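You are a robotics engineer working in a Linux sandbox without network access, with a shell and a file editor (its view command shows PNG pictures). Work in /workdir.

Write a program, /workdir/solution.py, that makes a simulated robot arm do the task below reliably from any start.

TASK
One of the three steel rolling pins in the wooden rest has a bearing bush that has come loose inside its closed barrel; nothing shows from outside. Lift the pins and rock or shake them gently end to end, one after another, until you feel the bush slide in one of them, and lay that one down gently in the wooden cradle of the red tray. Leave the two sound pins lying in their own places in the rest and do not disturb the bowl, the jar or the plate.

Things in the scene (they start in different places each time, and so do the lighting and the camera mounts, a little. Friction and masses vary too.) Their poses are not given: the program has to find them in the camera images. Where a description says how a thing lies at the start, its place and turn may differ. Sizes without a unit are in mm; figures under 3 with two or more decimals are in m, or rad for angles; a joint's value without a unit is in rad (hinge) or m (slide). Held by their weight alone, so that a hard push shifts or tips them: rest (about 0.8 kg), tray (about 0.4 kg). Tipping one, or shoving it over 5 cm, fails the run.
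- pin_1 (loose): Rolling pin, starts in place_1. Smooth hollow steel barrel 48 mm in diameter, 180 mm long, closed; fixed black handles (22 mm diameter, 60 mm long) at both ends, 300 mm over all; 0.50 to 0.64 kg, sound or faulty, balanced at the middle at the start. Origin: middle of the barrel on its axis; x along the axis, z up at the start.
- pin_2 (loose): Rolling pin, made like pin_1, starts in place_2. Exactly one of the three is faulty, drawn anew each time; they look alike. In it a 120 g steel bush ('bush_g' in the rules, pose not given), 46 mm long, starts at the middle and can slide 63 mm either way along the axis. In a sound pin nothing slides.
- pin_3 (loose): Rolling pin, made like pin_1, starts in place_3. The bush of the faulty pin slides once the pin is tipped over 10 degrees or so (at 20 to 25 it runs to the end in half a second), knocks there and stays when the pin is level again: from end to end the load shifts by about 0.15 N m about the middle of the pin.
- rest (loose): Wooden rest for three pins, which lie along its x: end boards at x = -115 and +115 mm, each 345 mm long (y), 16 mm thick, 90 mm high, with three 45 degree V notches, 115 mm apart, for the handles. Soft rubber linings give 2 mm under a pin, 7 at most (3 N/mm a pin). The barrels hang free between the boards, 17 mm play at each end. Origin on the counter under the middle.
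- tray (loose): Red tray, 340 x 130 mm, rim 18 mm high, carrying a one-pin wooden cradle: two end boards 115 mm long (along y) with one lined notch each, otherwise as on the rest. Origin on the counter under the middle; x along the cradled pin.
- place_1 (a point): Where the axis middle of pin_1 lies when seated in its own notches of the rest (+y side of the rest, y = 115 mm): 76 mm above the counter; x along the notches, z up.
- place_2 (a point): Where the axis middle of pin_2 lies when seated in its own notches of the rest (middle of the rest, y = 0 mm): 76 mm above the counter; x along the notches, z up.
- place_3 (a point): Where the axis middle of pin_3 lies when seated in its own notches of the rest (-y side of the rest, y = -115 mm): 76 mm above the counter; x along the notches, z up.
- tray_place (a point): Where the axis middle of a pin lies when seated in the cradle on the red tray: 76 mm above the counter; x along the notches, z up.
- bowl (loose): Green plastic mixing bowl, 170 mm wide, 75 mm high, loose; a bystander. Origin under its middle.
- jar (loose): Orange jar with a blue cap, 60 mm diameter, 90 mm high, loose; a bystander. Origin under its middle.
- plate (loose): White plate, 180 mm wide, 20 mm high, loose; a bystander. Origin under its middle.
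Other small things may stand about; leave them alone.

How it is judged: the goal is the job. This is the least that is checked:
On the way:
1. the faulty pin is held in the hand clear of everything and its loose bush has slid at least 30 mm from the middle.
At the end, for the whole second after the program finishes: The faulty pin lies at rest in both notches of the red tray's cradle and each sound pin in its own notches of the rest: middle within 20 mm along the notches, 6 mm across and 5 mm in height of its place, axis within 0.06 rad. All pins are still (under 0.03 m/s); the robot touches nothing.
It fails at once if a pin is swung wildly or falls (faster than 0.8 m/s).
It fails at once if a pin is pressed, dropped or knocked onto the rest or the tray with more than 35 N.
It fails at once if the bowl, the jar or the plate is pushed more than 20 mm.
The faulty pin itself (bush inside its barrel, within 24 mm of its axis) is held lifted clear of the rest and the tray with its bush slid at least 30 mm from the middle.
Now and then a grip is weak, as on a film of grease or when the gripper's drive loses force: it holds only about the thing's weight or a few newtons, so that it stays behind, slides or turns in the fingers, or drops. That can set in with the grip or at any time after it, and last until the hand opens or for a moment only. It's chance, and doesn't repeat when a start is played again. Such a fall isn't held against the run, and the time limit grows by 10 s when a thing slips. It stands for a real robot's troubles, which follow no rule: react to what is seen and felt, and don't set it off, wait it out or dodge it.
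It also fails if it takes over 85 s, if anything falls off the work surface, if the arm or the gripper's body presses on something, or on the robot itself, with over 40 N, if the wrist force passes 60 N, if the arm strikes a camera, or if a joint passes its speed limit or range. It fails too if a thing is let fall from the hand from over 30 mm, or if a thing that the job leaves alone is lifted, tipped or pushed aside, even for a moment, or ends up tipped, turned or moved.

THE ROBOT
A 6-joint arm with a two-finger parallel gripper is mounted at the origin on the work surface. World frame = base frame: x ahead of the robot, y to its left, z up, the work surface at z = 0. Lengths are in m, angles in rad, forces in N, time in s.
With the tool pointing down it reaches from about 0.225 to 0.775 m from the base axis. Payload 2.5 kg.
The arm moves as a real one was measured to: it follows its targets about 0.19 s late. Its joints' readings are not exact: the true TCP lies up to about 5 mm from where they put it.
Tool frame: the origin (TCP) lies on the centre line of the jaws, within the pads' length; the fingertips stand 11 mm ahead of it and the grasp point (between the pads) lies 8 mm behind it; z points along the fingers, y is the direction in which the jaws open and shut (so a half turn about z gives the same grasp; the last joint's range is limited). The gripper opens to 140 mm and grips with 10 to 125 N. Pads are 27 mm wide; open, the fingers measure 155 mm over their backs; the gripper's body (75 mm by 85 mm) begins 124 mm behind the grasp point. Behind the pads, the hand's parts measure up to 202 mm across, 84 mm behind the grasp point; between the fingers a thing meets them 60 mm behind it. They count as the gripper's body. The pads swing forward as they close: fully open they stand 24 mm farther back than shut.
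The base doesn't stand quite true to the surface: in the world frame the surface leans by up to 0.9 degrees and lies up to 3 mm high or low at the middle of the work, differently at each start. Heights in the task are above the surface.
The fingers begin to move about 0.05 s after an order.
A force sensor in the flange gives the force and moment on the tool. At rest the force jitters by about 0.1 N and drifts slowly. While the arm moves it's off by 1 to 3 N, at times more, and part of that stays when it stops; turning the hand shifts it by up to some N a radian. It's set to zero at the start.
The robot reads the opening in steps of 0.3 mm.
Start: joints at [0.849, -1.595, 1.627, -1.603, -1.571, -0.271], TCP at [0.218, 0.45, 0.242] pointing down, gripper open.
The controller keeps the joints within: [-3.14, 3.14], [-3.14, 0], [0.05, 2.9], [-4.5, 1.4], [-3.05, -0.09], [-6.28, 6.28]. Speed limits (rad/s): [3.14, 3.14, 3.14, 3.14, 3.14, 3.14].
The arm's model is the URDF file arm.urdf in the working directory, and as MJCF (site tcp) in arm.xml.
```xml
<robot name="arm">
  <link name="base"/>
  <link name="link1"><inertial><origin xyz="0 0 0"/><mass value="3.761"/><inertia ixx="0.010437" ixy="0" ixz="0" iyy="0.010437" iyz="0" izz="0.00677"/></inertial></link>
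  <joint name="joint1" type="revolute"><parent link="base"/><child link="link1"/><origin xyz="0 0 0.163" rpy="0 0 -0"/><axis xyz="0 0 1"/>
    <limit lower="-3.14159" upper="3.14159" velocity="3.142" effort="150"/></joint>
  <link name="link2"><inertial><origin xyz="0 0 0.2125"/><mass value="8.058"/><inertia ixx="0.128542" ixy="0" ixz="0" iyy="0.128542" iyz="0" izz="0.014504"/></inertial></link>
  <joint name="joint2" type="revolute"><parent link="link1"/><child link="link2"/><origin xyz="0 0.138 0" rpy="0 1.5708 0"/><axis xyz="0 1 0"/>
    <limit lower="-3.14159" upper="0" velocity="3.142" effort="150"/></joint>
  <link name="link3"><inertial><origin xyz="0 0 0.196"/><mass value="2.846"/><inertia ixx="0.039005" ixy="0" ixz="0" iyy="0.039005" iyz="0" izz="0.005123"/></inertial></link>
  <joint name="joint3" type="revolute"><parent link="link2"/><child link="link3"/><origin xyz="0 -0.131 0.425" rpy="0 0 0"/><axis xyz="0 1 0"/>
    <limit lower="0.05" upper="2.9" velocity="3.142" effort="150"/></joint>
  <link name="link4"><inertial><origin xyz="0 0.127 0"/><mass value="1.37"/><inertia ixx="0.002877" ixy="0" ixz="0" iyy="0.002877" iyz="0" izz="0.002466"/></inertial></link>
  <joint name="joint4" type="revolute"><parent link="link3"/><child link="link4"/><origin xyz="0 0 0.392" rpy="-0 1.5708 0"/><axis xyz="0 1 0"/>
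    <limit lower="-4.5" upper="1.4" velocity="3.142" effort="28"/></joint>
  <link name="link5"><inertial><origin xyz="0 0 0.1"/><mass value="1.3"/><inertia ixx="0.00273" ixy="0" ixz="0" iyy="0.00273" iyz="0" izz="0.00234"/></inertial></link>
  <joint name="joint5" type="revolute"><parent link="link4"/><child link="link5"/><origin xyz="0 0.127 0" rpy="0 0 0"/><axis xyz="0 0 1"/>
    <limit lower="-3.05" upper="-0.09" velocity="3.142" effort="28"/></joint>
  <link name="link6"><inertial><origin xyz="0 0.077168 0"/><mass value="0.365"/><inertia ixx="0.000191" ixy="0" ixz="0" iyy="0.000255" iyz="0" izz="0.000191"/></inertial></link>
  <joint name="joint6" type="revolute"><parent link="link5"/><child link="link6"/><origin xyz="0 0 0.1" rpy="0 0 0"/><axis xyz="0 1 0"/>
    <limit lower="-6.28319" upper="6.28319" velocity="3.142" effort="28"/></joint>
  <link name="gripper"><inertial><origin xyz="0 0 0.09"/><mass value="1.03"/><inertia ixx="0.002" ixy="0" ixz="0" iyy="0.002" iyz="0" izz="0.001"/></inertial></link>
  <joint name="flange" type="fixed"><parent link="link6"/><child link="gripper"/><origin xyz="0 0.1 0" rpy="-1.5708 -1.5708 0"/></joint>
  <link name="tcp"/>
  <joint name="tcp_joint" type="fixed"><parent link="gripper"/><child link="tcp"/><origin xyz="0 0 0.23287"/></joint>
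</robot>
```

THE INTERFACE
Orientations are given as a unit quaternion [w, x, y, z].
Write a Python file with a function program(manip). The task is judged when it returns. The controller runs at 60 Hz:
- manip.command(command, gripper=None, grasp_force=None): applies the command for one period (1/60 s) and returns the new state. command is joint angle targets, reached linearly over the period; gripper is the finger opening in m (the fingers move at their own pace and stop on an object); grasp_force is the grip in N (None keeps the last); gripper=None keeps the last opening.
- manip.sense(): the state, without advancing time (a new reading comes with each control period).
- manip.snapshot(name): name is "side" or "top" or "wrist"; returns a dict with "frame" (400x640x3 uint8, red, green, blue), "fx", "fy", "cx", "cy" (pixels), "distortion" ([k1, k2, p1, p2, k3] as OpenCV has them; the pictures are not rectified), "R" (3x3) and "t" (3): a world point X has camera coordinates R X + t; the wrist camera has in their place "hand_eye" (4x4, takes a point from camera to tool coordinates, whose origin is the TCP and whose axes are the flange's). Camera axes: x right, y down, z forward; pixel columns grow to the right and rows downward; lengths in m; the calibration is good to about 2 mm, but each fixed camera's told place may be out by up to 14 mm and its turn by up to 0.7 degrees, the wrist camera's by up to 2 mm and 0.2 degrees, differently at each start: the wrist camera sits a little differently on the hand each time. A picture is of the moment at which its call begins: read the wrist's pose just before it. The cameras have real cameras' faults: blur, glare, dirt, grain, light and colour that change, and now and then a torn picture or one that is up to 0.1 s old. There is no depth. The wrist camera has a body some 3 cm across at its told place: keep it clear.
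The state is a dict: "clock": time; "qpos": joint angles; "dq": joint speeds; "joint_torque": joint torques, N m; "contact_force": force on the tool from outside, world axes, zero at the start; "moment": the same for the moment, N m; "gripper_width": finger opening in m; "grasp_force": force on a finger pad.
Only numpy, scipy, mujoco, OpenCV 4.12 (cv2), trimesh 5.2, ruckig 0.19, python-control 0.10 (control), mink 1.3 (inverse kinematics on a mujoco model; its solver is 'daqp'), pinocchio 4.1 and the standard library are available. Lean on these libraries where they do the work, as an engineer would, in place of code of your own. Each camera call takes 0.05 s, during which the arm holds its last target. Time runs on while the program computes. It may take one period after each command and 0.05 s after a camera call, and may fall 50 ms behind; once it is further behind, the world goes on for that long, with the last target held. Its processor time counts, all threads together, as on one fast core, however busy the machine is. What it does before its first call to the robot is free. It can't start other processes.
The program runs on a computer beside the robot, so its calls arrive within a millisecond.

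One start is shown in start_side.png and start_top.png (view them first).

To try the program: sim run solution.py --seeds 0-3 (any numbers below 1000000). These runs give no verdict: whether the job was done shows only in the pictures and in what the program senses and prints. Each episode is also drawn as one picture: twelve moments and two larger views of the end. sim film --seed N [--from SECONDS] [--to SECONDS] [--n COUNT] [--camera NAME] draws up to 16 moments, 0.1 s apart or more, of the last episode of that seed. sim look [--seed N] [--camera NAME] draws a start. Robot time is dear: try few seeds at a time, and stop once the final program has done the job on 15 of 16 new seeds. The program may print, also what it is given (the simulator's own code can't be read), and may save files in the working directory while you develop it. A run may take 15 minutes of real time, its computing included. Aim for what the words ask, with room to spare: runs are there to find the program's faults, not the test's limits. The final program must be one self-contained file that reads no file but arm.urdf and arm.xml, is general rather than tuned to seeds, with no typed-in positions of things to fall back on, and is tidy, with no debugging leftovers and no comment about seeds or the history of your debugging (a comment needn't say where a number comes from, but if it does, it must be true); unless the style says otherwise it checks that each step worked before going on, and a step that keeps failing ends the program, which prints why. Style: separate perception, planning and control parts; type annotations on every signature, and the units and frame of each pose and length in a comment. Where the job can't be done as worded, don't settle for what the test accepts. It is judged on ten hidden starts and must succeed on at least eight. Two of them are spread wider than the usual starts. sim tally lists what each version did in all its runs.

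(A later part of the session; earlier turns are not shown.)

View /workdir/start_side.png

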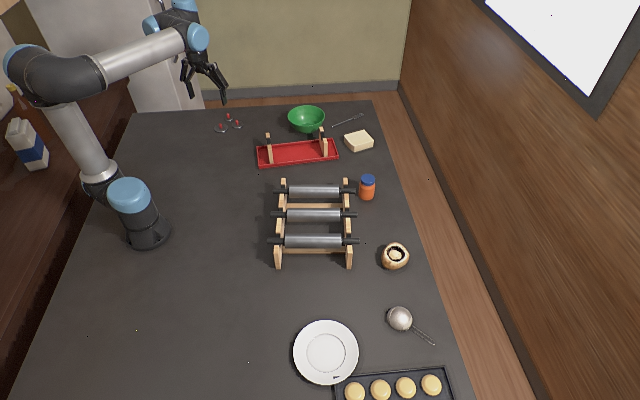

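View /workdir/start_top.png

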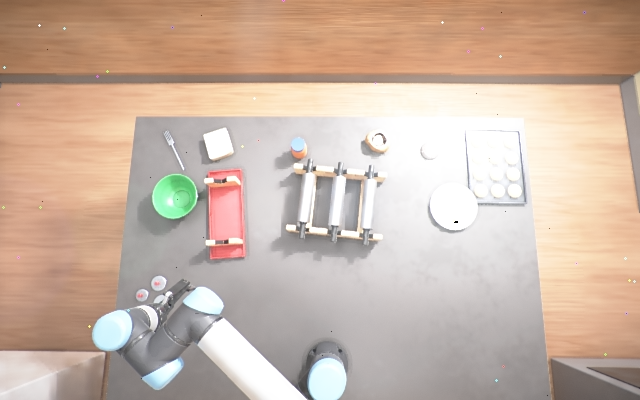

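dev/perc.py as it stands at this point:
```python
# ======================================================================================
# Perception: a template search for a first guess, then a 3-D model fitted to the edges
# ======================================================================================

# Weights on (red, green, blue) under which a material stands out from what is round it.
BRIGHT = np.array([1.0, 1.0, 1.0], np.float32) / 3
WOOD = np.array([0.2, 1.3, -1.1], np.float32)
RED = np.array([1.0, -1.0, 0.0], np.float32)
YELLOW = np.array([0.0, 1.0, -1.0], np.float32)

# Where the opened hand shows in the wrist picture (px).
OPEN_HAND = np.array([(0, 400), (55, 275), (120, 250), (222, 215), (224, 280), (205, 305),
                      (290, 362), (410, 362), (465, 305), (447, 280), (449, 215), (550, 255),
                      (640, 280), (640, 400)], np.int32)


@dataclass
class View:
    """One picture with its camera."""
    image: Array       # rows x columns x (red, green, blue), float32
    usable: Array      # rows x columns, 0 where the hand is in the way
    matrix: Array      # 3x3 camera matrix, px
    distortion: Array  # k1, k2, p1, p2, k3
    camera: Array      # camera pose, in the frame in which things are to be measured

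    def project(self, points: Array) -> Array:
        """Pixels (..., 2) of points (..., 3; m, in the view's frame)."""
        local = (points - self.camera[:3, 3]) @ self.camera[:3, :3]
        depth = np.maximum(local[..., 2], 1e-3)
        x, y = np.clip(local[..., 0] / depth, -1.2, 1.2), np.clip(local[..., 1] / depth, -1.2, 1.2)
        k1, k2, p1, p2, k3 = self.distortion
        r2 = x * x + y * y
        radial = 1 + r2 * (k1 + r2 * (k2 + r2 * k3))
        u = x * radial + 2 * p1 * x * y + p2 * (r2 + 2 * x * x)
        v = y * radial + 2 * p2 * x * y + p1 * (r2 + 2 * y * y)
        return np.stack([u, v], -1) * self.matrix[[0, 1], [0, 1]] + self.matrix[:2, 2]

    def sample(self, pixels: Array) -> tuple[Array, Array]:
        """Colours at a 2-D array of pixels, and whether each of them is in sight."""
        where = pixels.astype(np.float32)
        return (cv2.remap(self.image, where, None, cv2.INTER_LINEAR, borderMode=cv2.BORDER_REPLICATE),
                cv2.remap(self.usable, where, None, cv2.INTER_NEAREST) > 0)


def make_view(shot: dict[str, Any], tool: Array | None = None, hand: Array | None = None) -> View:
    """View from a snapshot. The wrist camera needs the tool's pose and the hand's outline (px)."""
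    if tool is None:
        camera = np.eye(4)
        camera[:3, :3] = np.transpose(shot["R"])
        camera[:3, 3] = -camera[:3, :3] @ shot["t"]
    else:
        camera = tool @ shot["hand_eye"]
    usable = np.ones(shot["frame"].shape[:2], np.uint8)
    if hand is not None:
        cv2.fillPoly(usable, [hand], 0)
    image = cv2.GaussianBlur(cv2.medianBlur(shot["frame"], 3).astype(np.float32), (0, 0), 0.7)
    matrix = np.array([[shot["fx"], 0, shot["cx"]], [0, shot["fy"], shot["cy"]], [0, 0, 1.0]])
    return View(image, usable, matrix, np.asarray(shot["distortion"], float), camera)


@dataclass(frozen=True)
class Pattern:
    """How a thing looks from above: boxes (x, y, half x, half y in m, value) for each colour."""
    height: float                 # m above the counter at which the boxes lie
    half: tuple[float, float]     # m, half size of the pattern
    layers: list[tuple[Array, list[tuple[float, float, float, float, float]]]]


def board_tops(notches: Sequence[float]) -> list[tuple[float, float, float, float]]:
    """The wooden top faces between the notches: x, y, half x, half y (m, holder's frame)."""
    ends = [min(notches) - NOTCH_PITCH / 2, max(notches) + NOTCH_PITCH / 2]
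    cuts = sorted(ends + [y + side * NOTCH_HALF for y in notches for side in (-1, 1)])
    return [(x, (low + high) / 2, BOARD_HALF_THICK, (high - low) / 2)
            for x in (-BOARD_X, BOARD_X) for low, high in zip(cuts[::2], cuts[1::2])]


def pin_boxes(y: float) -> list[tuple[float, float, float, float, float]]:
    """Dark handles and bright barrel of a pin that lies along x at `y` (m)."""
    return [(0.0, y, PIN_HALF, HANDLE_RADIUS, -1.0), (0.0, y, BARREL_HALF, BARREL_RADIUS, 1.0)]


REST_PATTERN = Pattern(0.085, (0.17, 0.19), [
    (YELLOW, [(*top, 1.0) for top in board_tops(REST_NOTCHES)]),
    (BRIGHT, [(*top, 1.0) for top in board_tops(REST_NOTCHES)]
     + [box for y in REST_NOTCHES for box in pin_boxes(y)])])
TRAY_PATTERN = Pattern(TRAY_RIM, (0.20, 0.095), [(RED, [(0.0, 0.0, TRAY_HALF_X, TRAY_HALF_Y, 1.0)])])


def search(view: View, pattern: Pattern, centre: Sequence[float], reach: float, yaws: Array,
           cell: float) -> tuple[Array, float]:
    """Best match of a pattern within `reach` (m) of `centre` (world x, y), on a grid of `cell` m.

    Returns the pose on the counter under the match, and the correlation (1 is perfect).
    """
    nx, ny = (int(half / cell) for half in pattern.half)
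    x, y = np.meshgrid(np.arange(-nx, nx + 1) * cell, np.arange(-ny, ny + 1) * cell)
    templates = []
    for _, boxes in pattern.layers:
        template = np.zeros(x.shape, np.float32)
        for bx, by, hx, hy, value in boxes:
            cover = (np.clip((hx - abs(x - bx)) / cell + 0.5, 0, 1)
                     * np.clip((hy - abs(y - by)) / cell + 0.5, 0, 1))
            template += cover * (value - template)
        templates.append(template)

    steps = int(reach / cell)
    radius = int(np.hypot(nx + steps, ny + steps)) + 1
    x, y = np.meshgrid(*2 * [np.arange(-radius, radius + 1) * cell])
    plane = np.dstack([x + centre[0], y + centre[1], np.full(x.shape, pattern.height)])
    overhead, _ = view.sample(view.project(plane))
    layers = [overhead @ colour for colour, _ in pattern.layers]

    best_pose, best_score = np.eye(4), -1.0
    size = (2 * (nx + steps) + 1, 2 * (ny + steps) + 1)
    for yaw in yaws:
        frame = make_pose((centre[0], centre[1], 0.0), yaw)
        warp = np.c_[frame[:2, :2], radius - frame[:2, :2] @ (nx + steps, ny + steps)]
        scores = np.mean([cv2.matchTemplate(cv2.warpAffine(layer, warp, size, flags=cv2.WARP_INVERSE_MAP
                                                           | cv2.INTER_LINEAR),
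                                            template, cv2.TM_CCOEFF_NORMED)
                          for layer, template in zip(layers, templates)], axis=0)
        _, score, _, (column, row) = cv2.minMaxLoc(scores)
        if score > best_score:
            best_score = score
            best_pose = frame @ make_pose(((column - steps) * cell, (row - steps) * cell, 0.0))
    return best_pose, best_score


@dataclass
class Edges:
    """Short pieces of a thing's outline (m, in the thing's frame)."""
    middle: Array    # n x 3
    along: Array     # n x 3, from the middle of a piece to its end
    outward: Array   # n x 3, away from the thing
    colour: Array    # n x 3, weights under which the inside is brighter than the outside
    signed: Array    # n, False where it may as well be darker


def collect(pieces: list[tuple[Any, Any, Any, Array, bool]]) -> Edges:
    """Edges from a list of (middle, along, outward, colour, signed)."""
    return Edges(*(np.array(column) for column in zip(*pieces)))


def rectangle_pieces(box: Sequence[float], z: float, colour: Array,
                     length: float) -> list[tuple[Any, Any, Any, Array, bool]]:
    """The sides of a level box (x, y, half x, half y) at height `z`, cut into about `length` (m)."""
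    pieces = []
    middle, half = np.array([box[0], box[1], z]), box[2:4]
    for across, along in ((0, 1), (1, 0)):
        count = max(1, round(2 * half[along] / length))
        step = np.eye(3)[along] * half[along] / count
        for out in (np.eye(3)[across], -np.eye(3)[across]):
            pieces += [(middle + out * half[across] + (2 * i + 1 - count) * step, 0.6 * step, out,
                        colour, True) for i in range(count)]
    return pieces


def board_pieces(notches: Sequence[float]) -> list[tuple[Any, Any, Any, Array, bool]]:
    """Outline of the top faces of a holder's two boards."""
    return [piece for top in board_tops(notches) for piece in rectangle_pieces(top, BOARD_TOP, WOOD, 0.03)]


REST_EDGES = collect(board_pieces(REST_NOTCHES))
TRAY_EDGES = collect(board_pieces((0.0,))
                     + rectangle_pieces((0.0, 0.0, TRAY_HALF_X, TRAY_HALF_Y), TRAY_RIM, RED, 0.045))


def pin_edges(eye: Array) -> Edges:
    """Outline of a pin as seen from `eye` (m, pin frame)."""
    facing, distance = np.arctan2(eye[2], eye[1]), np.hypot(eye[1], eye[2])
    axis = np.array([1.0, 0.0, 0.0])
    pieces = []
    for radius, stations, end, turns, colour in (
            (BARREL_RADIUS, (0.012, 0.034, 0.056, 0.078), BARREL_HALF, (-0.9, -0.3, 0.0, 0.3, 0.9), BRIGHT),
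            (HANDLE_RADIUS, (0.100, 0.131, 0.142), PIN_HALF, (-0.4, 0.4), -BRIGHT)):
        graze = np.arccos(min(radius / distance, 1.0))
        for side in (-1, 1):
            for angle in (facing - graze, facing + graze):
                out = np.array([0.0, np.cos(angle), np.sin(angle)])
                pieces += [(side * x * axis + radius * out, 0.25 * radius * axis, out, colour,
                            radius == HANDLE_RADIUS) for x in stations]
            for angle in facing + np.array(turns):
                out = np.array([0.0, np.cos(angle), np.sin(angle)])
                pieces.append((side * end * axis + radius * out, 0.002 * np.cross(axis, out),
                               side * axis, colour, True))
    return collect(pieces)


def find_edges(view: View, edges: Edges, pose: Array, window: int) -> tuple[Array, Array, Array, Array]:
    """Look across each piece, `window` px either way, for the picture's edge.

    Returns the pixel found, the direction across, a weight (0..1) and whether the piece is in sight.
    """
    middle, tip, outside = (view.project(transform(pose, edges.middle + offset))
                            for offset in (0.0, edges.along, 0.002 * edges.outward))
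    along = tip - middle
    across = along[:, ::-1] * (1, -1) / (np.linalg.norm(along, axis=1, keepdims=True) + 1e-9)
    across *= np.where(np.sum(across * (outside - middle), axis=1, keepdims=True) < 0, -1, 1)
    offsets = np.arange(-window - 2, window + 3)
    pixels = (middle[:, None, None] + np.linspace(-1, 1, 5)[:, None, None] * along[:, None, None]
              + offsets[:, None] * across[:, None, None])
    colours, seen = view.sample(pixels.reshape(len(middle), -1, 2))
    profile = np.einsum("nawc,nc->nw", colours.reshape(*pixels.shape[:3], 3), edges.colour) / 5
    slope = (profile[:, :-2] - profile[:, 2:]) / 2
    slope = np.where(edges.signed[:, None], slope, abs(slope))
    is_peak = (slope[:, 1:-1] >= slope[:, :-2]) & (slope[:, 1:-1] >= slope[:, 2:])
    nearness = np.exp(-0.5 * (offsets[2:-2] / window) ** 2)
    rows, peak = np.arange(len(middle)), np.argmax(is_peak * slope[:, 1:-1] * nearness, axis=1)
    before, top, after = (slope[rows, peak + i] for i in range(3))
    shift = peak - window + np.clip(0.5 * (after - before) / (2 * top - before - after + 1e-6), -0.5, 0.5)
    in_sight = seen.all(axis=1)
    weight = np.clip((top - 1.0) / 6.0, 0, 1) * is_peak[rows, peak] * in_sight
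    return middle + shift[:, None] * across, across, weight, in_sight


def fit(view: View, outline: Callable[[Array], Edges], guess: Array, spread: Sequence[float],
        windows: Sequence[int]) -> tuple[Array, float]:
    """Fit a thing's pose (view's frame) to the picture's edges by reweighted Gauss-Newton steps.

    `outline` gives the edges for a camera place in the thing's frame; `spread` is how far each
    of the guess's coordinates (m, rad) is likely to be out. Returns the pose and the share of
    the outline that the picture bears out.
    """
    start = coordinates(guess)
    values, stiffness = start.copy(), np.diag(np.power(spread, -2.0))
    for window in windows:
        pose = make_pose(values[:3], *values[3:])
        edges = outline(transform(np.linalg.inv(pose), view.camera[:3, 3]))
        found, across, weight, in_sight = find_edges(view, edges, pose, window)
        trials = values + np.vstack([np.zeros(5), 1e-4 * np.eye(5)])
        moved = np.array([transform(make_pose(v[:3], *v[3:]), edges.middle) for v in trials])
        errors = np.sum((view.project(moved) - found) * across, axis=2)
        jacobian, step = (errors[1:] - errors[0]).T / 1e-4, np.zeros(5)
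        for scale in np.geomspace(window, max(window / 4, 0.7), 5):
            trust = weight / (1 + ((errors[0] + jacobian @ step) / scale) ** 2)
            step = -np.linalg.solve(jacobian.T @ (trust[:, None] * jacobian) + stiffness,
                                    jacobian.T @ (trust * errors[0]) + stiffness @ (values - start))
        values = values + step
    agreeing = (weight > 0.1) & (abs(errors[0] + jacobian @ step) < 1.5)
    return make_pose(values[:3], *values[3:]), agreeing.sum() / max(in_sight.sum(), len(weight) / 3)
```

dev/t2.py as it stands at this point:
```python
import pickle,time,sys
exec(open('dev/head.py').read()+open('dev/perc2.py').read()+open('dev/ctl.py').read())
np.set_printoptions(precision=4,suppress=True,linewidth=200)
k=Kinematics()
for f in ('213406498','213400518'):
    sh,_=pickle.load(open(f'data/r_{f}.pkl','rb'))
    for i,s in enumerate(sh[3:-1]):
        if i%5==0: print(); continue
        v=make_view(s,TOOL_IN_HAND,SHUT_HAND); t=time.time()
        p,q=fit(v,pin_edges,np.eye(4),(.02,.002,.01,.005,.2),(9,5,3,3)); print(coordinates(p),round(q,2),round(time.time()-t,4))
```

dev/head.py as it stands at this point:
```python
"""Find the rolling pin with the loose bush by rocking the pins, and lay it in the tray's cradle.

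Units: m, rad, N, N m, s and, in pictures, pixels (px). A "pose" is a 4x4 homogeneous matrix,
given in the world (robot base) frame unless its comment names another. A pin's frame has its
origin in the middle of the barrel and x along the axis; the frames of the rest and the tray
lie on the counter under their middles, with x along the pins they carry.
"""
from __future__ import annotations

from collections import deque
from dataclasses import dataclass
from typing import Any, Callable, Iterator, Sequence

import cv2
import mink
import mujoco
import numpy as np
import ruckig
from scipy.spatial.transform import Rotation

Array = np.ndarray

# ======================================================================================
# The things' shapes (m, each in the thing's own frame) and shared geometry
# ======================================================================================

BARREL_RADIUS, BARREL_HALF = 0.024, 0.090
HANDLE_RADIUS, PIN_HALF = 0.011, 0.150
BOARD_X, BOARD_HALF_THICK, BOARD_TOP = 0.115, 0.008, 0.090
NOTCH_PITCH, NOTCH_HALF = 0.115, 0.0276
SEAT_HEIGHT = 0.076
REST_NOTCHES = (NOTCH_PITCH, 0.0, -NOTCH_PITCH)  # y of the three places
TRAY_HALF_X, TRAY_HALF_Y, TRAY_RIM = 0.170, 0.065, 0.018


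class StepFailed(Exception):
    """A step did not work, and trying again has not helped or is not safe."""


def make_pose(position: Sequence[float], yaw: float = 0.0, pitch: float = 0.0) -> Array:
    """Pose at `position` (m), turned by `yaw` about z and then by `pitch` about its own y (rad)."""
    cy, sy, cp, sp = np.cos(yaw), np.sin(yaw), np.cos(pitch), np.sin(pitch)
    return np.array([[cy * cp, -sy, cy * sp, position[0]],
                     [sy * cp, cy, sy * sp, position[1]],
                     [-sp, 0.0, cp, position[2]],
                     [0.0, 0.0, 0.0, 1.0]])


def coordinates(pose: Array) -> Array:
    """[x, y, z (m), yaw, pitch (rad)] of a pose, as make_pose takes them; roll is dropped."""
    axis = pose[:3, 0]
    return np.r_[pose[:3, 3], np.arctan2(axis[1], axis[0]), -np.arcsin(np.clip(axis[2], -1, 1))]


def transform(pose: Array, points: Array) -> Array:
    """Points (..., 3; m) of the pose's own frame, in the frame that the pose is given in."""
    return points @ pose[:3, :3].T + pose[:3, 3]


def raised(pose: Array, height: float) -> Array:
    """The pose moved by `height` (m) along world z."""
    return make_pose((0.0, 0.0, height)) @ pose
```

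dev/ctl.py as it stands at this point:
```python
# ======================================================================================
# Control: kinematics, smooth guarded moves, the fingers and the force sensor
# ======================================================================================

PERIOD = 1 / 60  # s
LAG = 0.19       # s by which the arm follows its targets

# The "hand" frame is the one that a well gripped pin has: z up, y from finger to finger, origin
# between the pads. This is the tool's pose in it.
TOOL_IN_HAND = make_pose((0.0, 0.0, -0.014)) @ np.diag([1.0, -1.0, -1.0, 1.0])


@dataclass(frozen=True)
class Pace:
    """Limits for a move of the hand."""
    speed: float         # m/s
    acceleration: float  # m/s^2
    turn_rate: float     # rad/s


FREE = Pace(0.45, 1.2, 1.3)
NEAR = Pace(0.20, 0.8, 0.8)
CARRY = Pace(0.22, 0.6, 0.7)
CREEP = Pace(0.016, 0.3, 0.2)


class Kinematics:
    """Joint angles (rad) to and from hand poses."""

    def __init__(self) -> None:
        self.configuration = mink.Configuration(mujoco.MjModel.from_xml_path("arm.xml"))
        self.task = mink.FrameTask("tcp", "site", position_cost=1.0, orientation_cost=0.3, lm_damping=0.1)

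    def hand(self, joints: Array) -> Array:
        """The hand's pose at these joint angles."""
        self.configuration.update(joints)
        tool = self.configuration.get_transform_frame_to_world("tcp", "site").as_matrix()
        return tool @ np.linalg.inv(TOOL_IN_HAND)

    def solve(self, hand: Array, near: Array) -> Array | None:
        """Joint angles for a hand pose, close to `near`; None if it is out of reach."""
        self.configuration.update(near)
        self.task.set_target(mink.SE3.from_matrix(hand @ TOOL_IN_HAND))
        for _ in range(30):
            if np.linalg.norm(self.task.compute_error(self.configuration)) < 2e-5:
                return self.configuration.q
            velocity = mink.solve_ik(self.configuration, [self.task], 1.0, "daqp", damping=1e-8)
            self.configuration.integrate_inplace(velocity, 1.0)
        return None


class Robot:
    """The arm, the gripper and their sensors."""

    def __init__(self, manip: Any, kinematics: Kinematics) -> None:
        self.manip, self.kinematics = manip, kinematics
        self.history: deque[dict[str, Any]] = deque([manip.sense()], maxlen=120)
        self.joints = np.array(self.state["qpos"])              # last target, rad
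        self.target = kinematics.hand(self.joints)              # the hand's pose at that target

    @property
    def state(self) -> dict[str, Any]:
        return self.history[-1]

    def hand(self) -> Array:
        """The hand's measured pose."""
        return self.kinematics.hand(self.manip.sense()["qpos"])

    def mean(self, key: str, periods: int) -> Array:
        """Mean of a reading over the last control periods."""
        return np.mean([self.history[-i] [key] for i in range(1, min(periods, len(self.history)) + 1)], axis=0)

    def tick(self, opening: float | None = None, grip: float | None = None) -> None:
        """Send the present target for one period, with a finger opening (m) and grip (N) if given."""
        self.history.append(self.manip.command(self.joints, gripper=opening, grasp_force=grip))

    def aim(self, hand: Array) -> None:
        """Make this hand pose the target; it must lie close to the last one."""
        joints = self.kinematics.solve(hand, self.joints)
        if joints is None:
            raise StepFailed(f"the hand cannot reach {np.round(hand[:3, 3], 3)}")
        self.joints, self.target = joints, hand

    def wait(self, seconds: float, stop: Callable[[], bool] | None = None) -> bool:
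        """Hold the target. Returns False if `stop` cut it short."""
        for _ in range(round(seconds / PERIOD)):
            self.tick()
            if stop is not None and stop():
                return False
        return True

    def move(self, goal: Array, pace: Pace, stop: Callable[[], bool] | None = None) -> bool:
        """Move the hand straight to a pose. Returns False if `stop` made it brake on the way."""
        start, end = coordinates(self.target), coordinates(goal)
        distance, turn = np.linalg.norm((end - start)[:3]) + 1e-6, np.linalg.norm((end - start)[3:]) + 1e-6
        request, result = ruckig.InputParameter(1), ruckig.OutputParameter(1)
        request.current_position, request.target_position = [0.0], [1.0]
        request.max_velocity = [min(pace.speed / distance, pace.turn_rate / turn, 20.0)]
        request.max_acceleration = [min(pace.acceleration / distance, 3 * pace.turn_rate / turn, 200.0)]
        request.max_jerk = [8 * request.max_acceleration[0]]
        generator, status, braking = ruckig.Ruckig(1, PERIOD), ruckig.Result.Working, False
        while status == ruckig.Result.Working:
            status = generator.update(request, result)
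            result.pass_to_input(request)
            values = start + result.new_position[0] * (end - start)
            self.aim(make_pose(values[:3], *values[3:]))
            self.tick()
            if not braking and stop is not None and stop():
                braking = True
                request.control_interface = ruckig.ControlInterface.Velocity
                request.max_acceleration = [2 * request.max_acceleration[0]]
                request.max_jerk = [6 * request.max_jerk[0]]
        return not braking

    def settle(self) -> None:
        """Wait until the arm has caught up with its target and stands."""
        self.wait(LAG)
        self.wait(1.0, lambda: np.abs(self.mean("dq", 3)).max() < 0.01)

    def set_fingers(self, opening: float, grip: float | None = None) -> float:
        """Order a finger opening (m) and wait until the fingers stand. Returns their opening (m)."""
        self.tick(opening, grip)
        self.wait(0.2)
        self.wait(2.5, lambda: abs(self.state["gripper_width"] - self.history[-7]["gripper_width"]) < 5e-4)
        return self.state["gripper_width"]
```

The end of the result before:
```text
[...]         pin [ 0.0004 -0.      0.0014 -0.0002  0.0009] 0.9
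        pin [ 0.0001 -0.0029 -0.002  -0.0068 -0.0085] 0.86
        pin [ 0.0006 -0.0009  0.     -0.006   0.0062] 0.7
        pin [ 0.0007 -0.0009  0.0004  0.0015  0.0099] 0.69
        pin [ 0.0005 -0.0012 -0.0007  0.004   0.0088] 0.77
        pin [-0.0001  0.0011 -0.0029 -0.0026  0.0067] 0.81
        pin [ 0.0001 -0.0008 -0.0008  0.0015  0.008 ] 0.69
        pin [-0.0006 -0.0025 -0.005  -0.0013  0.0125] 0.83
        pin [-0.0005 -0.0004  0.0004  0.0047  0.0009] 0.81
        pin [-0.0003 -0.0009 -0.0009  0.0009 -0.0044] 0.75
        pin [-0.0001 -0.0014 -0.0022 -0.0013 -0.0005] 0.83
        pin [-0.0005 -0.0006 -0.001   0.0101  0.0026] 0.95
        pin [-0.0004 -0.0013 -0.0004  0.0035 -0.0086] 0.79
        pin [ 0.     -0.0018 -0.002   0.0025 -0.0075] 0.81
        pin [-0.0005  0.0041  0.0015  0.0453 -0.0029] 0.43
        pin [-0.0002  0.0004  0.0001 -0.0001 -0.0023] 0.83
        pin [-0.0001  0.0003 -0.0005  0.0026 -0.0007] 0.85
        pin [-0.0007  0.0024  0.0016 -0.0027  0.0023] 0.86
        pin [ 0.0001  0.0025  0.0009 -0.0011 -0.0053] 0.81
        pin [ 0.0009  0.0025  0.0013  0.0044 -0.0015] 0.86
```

```bash
cd /workdir; cp dev/perc2.py dev/perc.py; python - <<'E'
s=open('dev/perc.py').read()
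s=s.replace('''TRAY_PATTERN = Pattern''','''PIN_PATTERN = Pattern(SEAT_HEIGHT, (0.165, 0.04), [(BRIGHT, pin_boxes(0.0))])
TRAY_PATTERN = Pattern''')
s=s.replace('''           cell: float) -> tuple[Array, float]:
    """Best match of a pattern within `reach` (m) of `centre` (world x, y), on a grid of `cell` m.

    Returns the pose on the counter under the match, and the correlation (1 is perfect).
    """''','''           cell: float, taken: Sequence[Array] = ()) -> Array:
    """Best match of a pattern within `reach` (m) of `centre` (world x, y), on a grid of `cell` m.

    Spots out of the arm's range and along the barrels of the pins in `taken` (poses) are left out.
    Returns the pose on the counter under the match.
    """''')
s=s.replace('''    for yaw in yaws:
''','''    x, y = np.meshgrid(*2 * [np.arange(-steps, steps + 1) * cell])
    grid = np.dstack([x, y, np.zeros(x.shape)])
    for yaw in yaws:
''')
s=s.replace('''        _, score, _, (column, row) = cv2.minMaxLoc(scores)
''','''        spots = transform(frame, grid)
        scores[abs(np.linalg.norm(spots, axis=2) - WORK_RADIUS) > WORK_BAND] = -1
        for pin in taken:
            scores[np.all(abs(transform(np.linalg.inv(pin), spots)[..., :2]) < (PIN_HALF, 0.03), axis=2)] = -1
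        _, score, _, (column, row) = cv2.minMaxLoc(scores)
''')
s=s.replace('''            best_score = score
            best_pose = frame @ make_pose(((column - steps) * cell, (row - steps) * cell, 0.0))
    return best_pose, best_score''','''            best_pose, best_score = make_pose(spots[row, column], yaw), score
    return facing_out(best_pose)''')
s+='''def fit_holder(view: View, pattern: Pattern, edges: Edges, guess: Array) -> tuple[Array, float]:
    """Pose of the rest or the tray from a wrist view, and the share of its outline borne out."""
    yaws = coordinates(guess)[3] + np.radians(np.arange(-10, 11, 2))
    match = search(view, pattern, guess[:2, 3], 0.06, yaws, 0.003)
    return fit(view, lambda _: edges, facing(match, guess[:3, 0]), (0.01, 0.01, 0.005, 0.05, 0.002), (7, 5, 3, 3))


def fit_pin(view: View, guesses: Sequence[Array]) -> tuple[Array, float]:
    """The best fit of a pin from several guesses at its pose, and the share of its outline borne out."""
    fits = [fit(view, pin_edges, guess, (0.02, 0.01, 0.015, 0.05, 0.1), (9, 6, 4, 3, 3)) for guess in guesses]
    return max(fits, key=lambda result: result[1])


def find_stray_pin(view: View, centre: Sequence[float], reach: float, others: Sequence[Array],
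                   cell: float) -> tuple[Array, float]:
    """Like fit_pin, for a pin that lies anyhow within `reach` (m) of `centre` (world x, y)."""
    guesses = []
    for height, slopes in ((BARREL_RADIUS, (0.0,)), (0.055, (-0.3, 0.3)), (0.090, (-0.12, 0.0, 0.12))):
        pattern = replace(PIN_PATTERN, height=height)
        rough = search(view, pattern, centre, reach, np.radians(np.arange(-90, 90, 4)), 2 * cell, others)
        yaws = coordinates(rough)[3] + np.radians(np.arange(-4, 5))
        match = search(view, pattern, rough[:2, 3], 0.02, yaws, cell, others)
        guesses += [match @ make_pose((shift, 0.0, height), 0.0, slope)
                    for slope in slopes for shift in (-0.01, 0.0, 0.01)]
    return fit_pin(view, guesses)


def fit_pin_in_hand(view: View) -> tuple[Array, float]:
    """Like fit_pin, in the hand's frame, for a pin that can only slide and turn along the pads."""
    spread = (0.02, 0.002, 0.006, 0.005, 0.15)
    best = fit(view, pin_edges, np.eye(4), spread, (9, 5, 3, 3))
    if best[1] < 0.62 or abs(best[0][0, 3]) > 0.004:
        fits = [fit(view, pin_edges, make_pose((x, 0.0, -0.005), 0.0, pitch), spread, (14, 8, 4, 3))
                for x in np.arange(-0.048, 0.05, 0.012) for pitch in (-0.5, -0.25, 0.0, 0.25, 0.5)]
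        best = max([best] + fits, key=lambda result: result[1])
    return best


'''
open('dev/perc.py','w').write(s)
s=open('dev/head.py').read()
s=s.replace('import dataclass','import dataclass, replace').replace('from scipy.spatial.transform import Rotation\n','').replace('Iterator, ','')
s=s.replace('''TRAY_RIM = 0.170, 0.065, 0.018
''','''TRAY_RIM = 0.170, 0.065, 0.018
WORK_RADIUS, WORK_BAND = 0.52, 0.32  # m: things are looked for this far from the base axis, give or take
''')
s+='''def facing(pose: Array, direction: Array) -> Array:
    """Of a thing that is alike at both ends, the pose whose x points more along `direction`."""
    return pose if pose[:2, 0] @ direction[:2] >= 0 else pose @ make_pose((0.0, 0.0, 0.0), np.pi)


def facing_out(pose: Array) -> Array:
    """The same, with x pointing away from the robot's base."""
    return facing(pose, pose[:3, 3])


def offset(pose: Array, reference: Array) -> Array:
    """Coordinates (m, rad) of a pose in the frame of another."""
    return coordinates(np.linalg.inv(reference) @ pose)


'''
open('dev/head.py','w').write(s)
s=open('dev/perc.py').read()
s=s.replace('edges.middle + offset))\n                            for offset in','edges.middle + step))\n                            for step in')
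open('dev/perc.py','w').write(s)
s=open('dev/ctl.py').read()
s=s.replace('[-i] [key]','[-i][key]').replace('Pace(0.016','Pace(0.014')
a=s.index('    def set_fingers')
s=s[:a]+'''    def move_fingers(self, start: float, end: float, speed: float) -> None:
        """Sweep the ordered finger opening from `start` to `end` (m) at `speed` (m/s)."""
        for opening in np.linspace(start, end, max(2, round(abs(end - start) / speed / PERIOD))):
            self.tick(opening)

    def force(self, periods: int = 3) -> Array:
        """Force on the tool (N, world axes), averaged over the last control periods."""
        return self.mean("contact_force", periods)

    def force_guard(self, limit: float) -> Callable[[], bool]:
        """A stop test that fires when the force has changed by `limit` (N) from what it is now."""
        before = self.force(8)
        return lambda: bool(np.linalg.norm(self.force(4) - before) > limit)

    def wrist_view(self, hand: Array, outline: Array) -> View:
        """A wrist picture, for measuring in the frame in which the hand has the pose `hand`."""
        view = make_view(self.manip.snapshot("wrist"), hand @ TOOL_IN_HAND, outline)
        self.tick()
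        return view


'''
open('dev/ctl.py','w').write(s)
E
cat > dev/plan.py <<'E'
# ======================================================================================
# Planning: where the hand goes, and what the readings mean
# ======================================================================================

LOOK_HEIGHT = 0.33    # m, world z of the hand for wrist pictures
LIFT = 0.075          # m above its seat at which a pin is rocked and carried
ROCK_TILT = 0.40      # rad, either way
BUSH_SHIFT = 0.15     # N m by which the load shifts as the bush runs from end to end


def look_pose(thing: Array, near: Array, kinematics: Kinematics) -> Array:
    """Hand pose from which the wrist camera sees all of a thing; `near`: present joints (rad)."""
    x, y, _, yaw, _ = coordinates(thing)
    for back, height in ((0.035, LOOK_HEIGHT), (0.06, LOOK_HEIGHT - 0.02), (0.09, LOOK_HEIGHT - 0.05)):
        pose = make_pose((x, y, height), yaw) @ make_pose((-back, -0.01, 0.0))
        if comfortable(pose, near, kinematics):
            return pose
    raise StepFailed(f"the thing at ({x:.2f}, {y:.2f}) is out of reach")


def comfortable(hand: Array, near: Array, kinematics: Kinematics) -> bool:
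    """Whether the arm reaches a hand pose with its elbow neither stretched nor folded."""
    joints = kinematics.solve(hand, near)
    return joints is not None and 0.3 < joints[2] < 2.65


def tilted(pose: Array, pitch: float) -> Array:
    """The pose turned about its own y (rad); a positive turn lowers its +x end."""
    return pose @ make_pose((0.0, 0.0, 0.0), 0.0, pitch)


def rocking_pose(place: Array, near: Array, kinematics: Kinematics) -> Array:
    """Level hand pose for rocking: over the pin's own notches if the arm can tilt it there."""
    outward = np.r_[place[:2, 3] / np.linalg.norm(place[:2, 3]), 0.0]
    for shift in (0.0, -0.03, 0.03, -0.06, 0.06, -0.10, -0.14):
        pose = make_pose(shift * outward) @ raised(place, LIFT + (0.03 if shift else 0.0))
        if all(comfortable(tilted(pose, side * ROCK_TILT), near, kinematics) for side in (-1, 1)):
            return pose
    raise StepFailed("there is no spot within reach at which to rock the pin")


def plan_grasp(pin: Array, others: Sequence[Array]) -> tuple[Array, float]:
    """Hand pose and finger opening (m) for taking a pin by its middle, clear of the other pins."""
    crowded = any(abs(offset(other, pin)[1]) < 0.085 for other in others)
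    rise = max(0.010 if crowded else 0.0, 0.036 - pin[2, 3])  # m; keeps the fingertips off the counter
    return raised(pin, rise), 0.062 if crowded else 0.080


def is_seated(pin: Array, place: Array) -> bool:
    """Whether a measured pin lies in a place's notches; this near, they leave it no other way to lie."""
    return bool(np.all(abs(offset(pin, place)) < (0.012, 0.009, 0.010, 0.07, 0.06)))


def has_loose_bush(moments: Sequence[float]) -> bool | None:
    """Verdict from the moments (N m, about the hand's y) of the level pin; None if they are unclear.

    They are those before rocking, after lowering the +x end and after lowering the -x end.
    """
    if moments[1] - moments[2] > 0.65 * BUSH_SHIFT:
        return True
    return False if np.ptp(moments) < 0.3 * BUSH_SHIFT else None


E
cat > dev/task.py <<'E'
# ======================================================================================
# The job: each step with its check
# ======================================================================================

WIDE_OPEN = 0.14                         # m
GRIP, FULL_GRIP, LOOSE_GRIP = 60.0, 120.0, 15.0  # N
HELD_WIDTH = (0.041, 0.052)              # m, finger openings at which a barrel is between the pads
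MIN_SUPPORT = 0.5                        # share of an outline that a picture must bear out
ATTEMPTS = 5


class Mishap(Exception):
    """Something went wrong with a pin that taking it afresh can put right."""


@dataclass
class Holder:
    """The rest or the tray."""
    name: str
    pattern: Pattern
    edges: Edges
    pose: Array | None = None

    def place(self, y: float) -> Array:
        """Pose of a pin seated in the notches at `y` (m, holder's frame)."""
        return self.pose @ make_pose((0.0, y, SEAT_HEIGHT))


@dataclass
class Pin:
    """What is known of one pin."""
    name: str
    notch: float                # m, y of its own notches in the rest's frame
    pose: Array                 # where it was last seen, or let go of
    faulty: bool | None = None  # None until that is known


class Job:
    """Finds the things, tests the pins one after another and puts each where it belongs."""

    def __init__(self, robot: Robot) -> None:
        self.robot = robot
        self.parking = robot.target
        self.rest = Holder("rest", REST_PATTERN, REST_EDGES)
        self.tray = Holder("tray", TRAY_PATTERN, TRAY_EDGES)
        self.pins: list[Pin] = []
        self.in_view: Holder | None = None  # the holder just measured from where the hand still is
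        self.in_hand = np.eye(4)            # pose of the held pin in the hand's frame

    def report(self, text: str) -> None:
        print(f"{self.robot.state['clock']:5.1f} s  {text}")

    def run(self) -> None:
        """Do the whole job."""
        self.find_holders()
        self.pins = [Pin(f"pin {i + 1}", y, self.rest.place(y)) for i, y in enumerate(REST_NOTCHES)]
        for pin in 2 * self.pins:
            pin.faulty = None
            self.deal_with(pin)
            if pin.faulty:
                break
        else:
            raise StepFailed("no bush was felt to slide in any of the pins")
        for other in self.pins:
            if other is not pin:
                other.faulty = False
                self.deal_with(other)
        self.report(f"done: {pin.name} lies in the cradle and the other two in their own places")

    def deal_with(self, pin: Pin) -> None:
        """Test a pin if that is still to do, and go on until it is seen to lie where it belongs."""
        for attempt in range(ATTEMPTS + 1):
            self.locate(pin)
            if pin.faulty is not None and is_seated(pin.pose, self.destination(pin)):
                return
            if attempt == ATTEMPTS:
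                break
            try:
                self.pick(pin)
                if pin.faulty is None:
                    pin.faulty = self.rock(pin)
                self.set_down(self.destination(pin))
            except Mishap as mishap:
                self.report(f"{pin.name}: {mishap}")
            self.let_go(pin)
        raise StepFailed(f"{pin.name} is not tested and in its place after {ATTEMPTS} attempts")

    def destination(self, pin: Pin) -> Array:
        """The place in which a pin belongs, as far as is known."""
        return self.tray.place(0.0) if pin.faulty else self.rest.place(pin.notch)

    def others(self, pin: Pin) -> list[Array]:
        """Poses of the other pins."""
        return [other.pose for other in self.pins if other is not pin]

    # ---- looking ----

    def go_and_look(self, hand: Array) -> None:
        """Take the empty hand up and over to a pose for pictures, open it and let it come to rest."""
        robot = self.robot
        self.in_view = None
        if robot.target[2, 3] < SEAT_HEIGHT + LIFT - 0.005:
            robot.move(raised(robot.target, SEAT_HEIGHT + LIFT - robot.target[2, 3]), NEAR)
        robot.tick(WIDE_OPEN)
        robot.move(hand, FREE)
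        robot.settle()

    def look_at(self, thing: Array) -> None:
        """Bring the wrist camera over a pose."""
        self.go_and_look(look_pose(thing, self.robot.joints, self.robot.kinematics))

    def measure(self, estimate: Callable[[View], tuple[Array, float]]) -> Array | None:
        """A pose on which two wrist pictures agree, which guards against torn ones; else None."""
        poses: list[Array] = []
        for _ in range(4):
            pose, support = estimate(self.robot.wrist_view(self.robot.hand(), OPEN_HAND))
            #DBG print('   meas',np.round(coordinates(pose),4),round(support,2))
            if support >= MIN_SUPPORT:
                if any(np.all(abs(offset(pose, old)) < (0.003, 0.003, 0.006, 0.025, 0.06)) for old in poses):
                    return pose
                poses.append(pose)
        return None

    def measure_holder(self, holder: Holder, guess: Array) -> bool:
        """Measure a holder from right above it. Returns whether it was found near the guess."""
        for _ in range(2):
            self.look_at(guess)
            pose = self.measure(lambda view: fit_holder(view, holder.pattern, holder.edges, guess))
            if pose is None:
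                return False
            centred, guess = np.linalg.norm(offset(pose, guess)[:2]) < 0.04, pose
            if centred:
                break
        holder.pose, self.in_view = guess, holder
        return True

    def find_holders(self) -> None:
        """Find the tray and the rest roughly in a fixed camera's picture, then exactly from the wrist."""
        cameras = ("top", "side", "top")
        views = [make_view(self.robot.manip.snapshot(name)) for name in cameras]
        yaws = np.radians(np.arange(-90, 90, 5))
        for holder in (self.tray, self.rest):
            guesses = (search(view, holder.pattern, (WORK_RADIUS, 0.0), 0.6, yaws, 0.007) for view in views)
            if not any(self.measure_holder(holder, guess) for guess in guesses):
                raise StepFailed(f"the {holder.name} was not found")
            self.report(f"{holder.name} at x, y, z, yaw = {np.round(coordinates(holder.pose)[:4], 3)}")

    def locate(self, pin: Pin) -> None:
        """Bring a pin's pose up to date, and that of the holder it was last over."""
        holder, notch = self.nearest_notches(pin, pin.pose)
        if self.in_view is not holder and not self.measure_holder(holder, holder.pose):
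            raise StepFailed(f"the {holder.name} is no longer to be seen")
        place = holder.place(notch)
        guesses = [place @ make_pose((x, 0.0, 0.0)) for x in (0.0, -0.012, 0.012)]
        pose = self.measure(lambda view: fit_pin(view, guesses))
        if pose is None or not is_seated(pose, place):
            pose = self.locate_stray(pin)
        if is_seated(pose, place):
            pose = place @ make_pose((offset(pose, place)[0], 0.0, 0.0))
        else:
            self.report(f"{pin.name} lies astray, at {np.round(coordinates(pose), 3)}")
        pin.pose = pose

    def nearest_notches(self, pin: Pin, pose: Array) -> tuple[Holder, float]:
        """Of the notches that a pin may lie in, those nearest a pose: their holder and y (m) on it."""
        choices = [(self.rest, pin.notch)] + ([(self.tray, 0.0)] if pin.faulty else [])
        return min(choices, key=lambda c: np.linalg.norm(offset(pose, c[0].place(c[1]))[:2]))

    def locate_stray(self, pin: Pin) -> Array:
        """Pose of a pin that is not in its notches: look where it was lost, then all over."""
        others, guess = self.others(pin), pin.pose
        for attempt in range(3):
            if attempt:
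                self.go_and_look(self.parking)
                view = make_view(self.robot.manip.snapshot("top"))
                guess, _ = find_stray_pin(view, pin.pose[:2, 3], 0.4, others, 0.004)
            self.look_at(guess)
            view = self.robot.wrist_view(self.robot.hand(), OPEN_HAND)
            found, support = find_stray_pin(view, guess[:2, 3], 0.15, others, 0.003)
            #DBG print('   stray',np.round(coordinates(found),4),round(support,2))
            if support < 0.7 * MIN_SUPPORT:
                continue
            if np.any(abs(offset(found, guess))[[0, 1, 3]] > (0.03, 0.04, 0.3)):
                self.look_at(found)
            pose = self.measure(lambda view: find_stray_pin(view, found[:2, 3], 0.04, others, 0.003))
            if pose is not None:
                return pose
        raise StepFailed(f"{pin.name} is nowhere to be seen")

    # ---- handling ----

    def holding(self) -> bool:
        """Whether a barrel is between the pads."""
        return HELD_WIDTH[0] < self.robot.state["gripper_width"] < HELD_WIDTH[1]

    def carry(self, hand: Array, pace: Pace) -> None:
        """Move the hand with a pin in it, watching for the pin's loss and for things in its way."""
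        blocked = self.robot.force_guard(14.0)
        arrived = self.robot.move(hand, pace, lambda: not self.holding() or blocked())
        if not self.holding():
            raise Mishap("it slipped out of the fingers")
        if not arrived:
            raise Mishap("it bumped into something")

    def pick(self, pin: Pin) -> None:
        """Grip a pin by its middle, check that it comes along, and lift it level and clear."""
        robot = self.robot
        grasp, opening = plan_grasp(pin.pose, self.others(pin))
        self.in_view, self.in_hand = None, np.linalg.inv(grasp) @ pin.pose
        robot.tick(opening, LOOSE_GRIP)
        robot.move(grasp @ make_pose((0.0, 0.0, 0.065)), FREE)
        robot.wait(LAG)
        if not robot.move(grasp, NEAR if grasp[2, 3] == pin.pose[2, 3] else replace(NEAR, speed=0.04),
                          robot.force_guard(10.0)):
            raise Mishap("the fingers bumped into something on the way down")
        robot.settle()
        empty = robot.force(8)
        robot.move_fingers(opening, 0.058, 0.2)
        robot.move_fingers(0.058, 0.042, 0.04)
        robot.tick(0.0, GRIP)
        robot.wait(0.25)
        if not self.holding():
            raise Mishap("the fingers did not close on the barrel")
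        self.carry(raised(grasp, 0.010), NEAR)
        robot.settle()
        #DBG print('   weight',empty[2] - robot.force(6)[2])
        if empty[2] - robot.force(6)[2] < 2.5:
            robot.move(grasp, replace(NEAR, speed=0.04))
            raise Mishap("it stayed behind")
        x, y, _, yaw, pitch = coordinates(grasp)
        clear = self.rest.place(0.0)[2, 3] + LIFT
        if abs(pitch) > 0.05:
            self.carry(make_pose((x, y, clear + 0.02), yaw, pitch), CARRY)
        self.carry(make_pose((x, y, clear), yaw), CARRY)

    def has_shifted(self) -> bool:
        """Look at the held pin. If it has slid or turned in the fingers, note how it lies now."""
        for _ in range(2):
            if not self.holding():
                raise Mishap("it slipped out of the fingers")
            pose, support = fit_pin_in_hand(self.robot.wrist_view(np.eye(4), SHUT_HAND))
            #DBG print('   inhand',np.round(coordinates(pose),4),round(support,2))
            if np.all(abs(offset(pose, self.in_hand))[[0, 2, 4]] < (0.005, 0.010, 0.2)):
                return False
        x, _, z, _, pitch = coordinates(pose)
        self.in_hand = make_pose((x, 0.0, z), 0.0, pitch)
        self.robot.tick(grip=FULL_GRIP)
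        self.report(f"the pin has shifted in the fingers: x {x:.3f} m, z {z:.3f} m, pitch {pitch:.2f} rad")
        return True

    def rock(self, pin: Pin) -> bool | None:
        """Tip the held pin each way and weigh it level in between. None: the test must be repeated."""
        robot = self.robot
        level = rocking_pose(self.rest.place(pin.notch), robot.joints, robot.kinematics)
        self.carry(raised(robot.target, level[2, 3] - robot.target[2, 3]), CARRY)
        moments = []
        for tilt in (0.0, ROCK_TILT, -ROCK_TILT):
            if tilt:
                self.carry(tilted(level, tilt), CARRY)
                robot.wait(0.65, lambda: not self.holding())
            self.carry(level, CARRY)
            robot.settle()
            robot.wait(0.2)
            moments.append(robot.mean("moment", 12) @ level[:3, 1])
            if self.has_shifted():
                return None
        verdict = has_loose_bush(moments)
        word = {True: "the bush slides", False: "sound", None: "unclear"}[verdict]
        self.report(f"{pin.name}: moments {np.round(moments, 3)} N m: {word}")
        return verdict

    def set_down(self, place: Array) -> None:
        """Carry the held pin over a place and lower it until the notches take its weight."""
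        robot = self.robot
        height = max(LIFT, robot.target[2, 3] - place[2, 3])
        self.carry(raised(place, height) @ np.linalg.inv(self.in_hand), CARRY)
        robot.settle()
        hanging = robot.force(6)[2]
        self.has_shifted()
        seated = place @ np.linalg.inv(self.in_hand)
        self.carry(raised(seated, height), CARRY)
        self.carry(raised(seated, 0.010 if np.allclose(self.in_hand, np.eye(4), atol=1e-3) else 0.025), CARRY)

        def supported() -> bool:
            """Loosens the grip at the first touch, so that a pin lying askew can turn level."""
            load, gap = robot.force(4)[2] - hanging, robot.hand()[2, 3] - seated[2, 3]
            if load > 3.0 and gap < 0.028:
                robot.grip = LOOSE_GRIP
            return load > (5.0 if gap < 0.006 else 11.0) or not self.holding()

        robot.wait(LAG)
        robot.move(raised(seated, -0.010), CREEP, supported)
        #DBG print('   set',robot.hand()[2,3]-seated[2,3], robot.force(2)[2]-hanging)
        robot.move(raised(robot.target, robot.hand()[2, 3] - robot.target[2, 3]), NEAR)
        robot.wait(LAG)
        self.release()

    def release(self) -> None:
        """Open the fingers a little, slowly."""
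        self.robot.move_fingers(0.044, 0.056, 0.06)
        self.robot.move_fingers(0.056, 0.070, 0.2)
        self.robot.wait(0.1)

    def let_go(self, pin: Pin) -> None:
        """Note where the hand has left a pin."""
        pin.pose = self.robot.hand()


def program(manip: Any) -> None:
    """Entry point."""
    cv2.setNumThreads(1)
    job = Job(Robot(manip, Kinematics()))
    try:
        job.run()
    except StepFailed as failure:
        job.report(f"giving up: {failure}")
E
```

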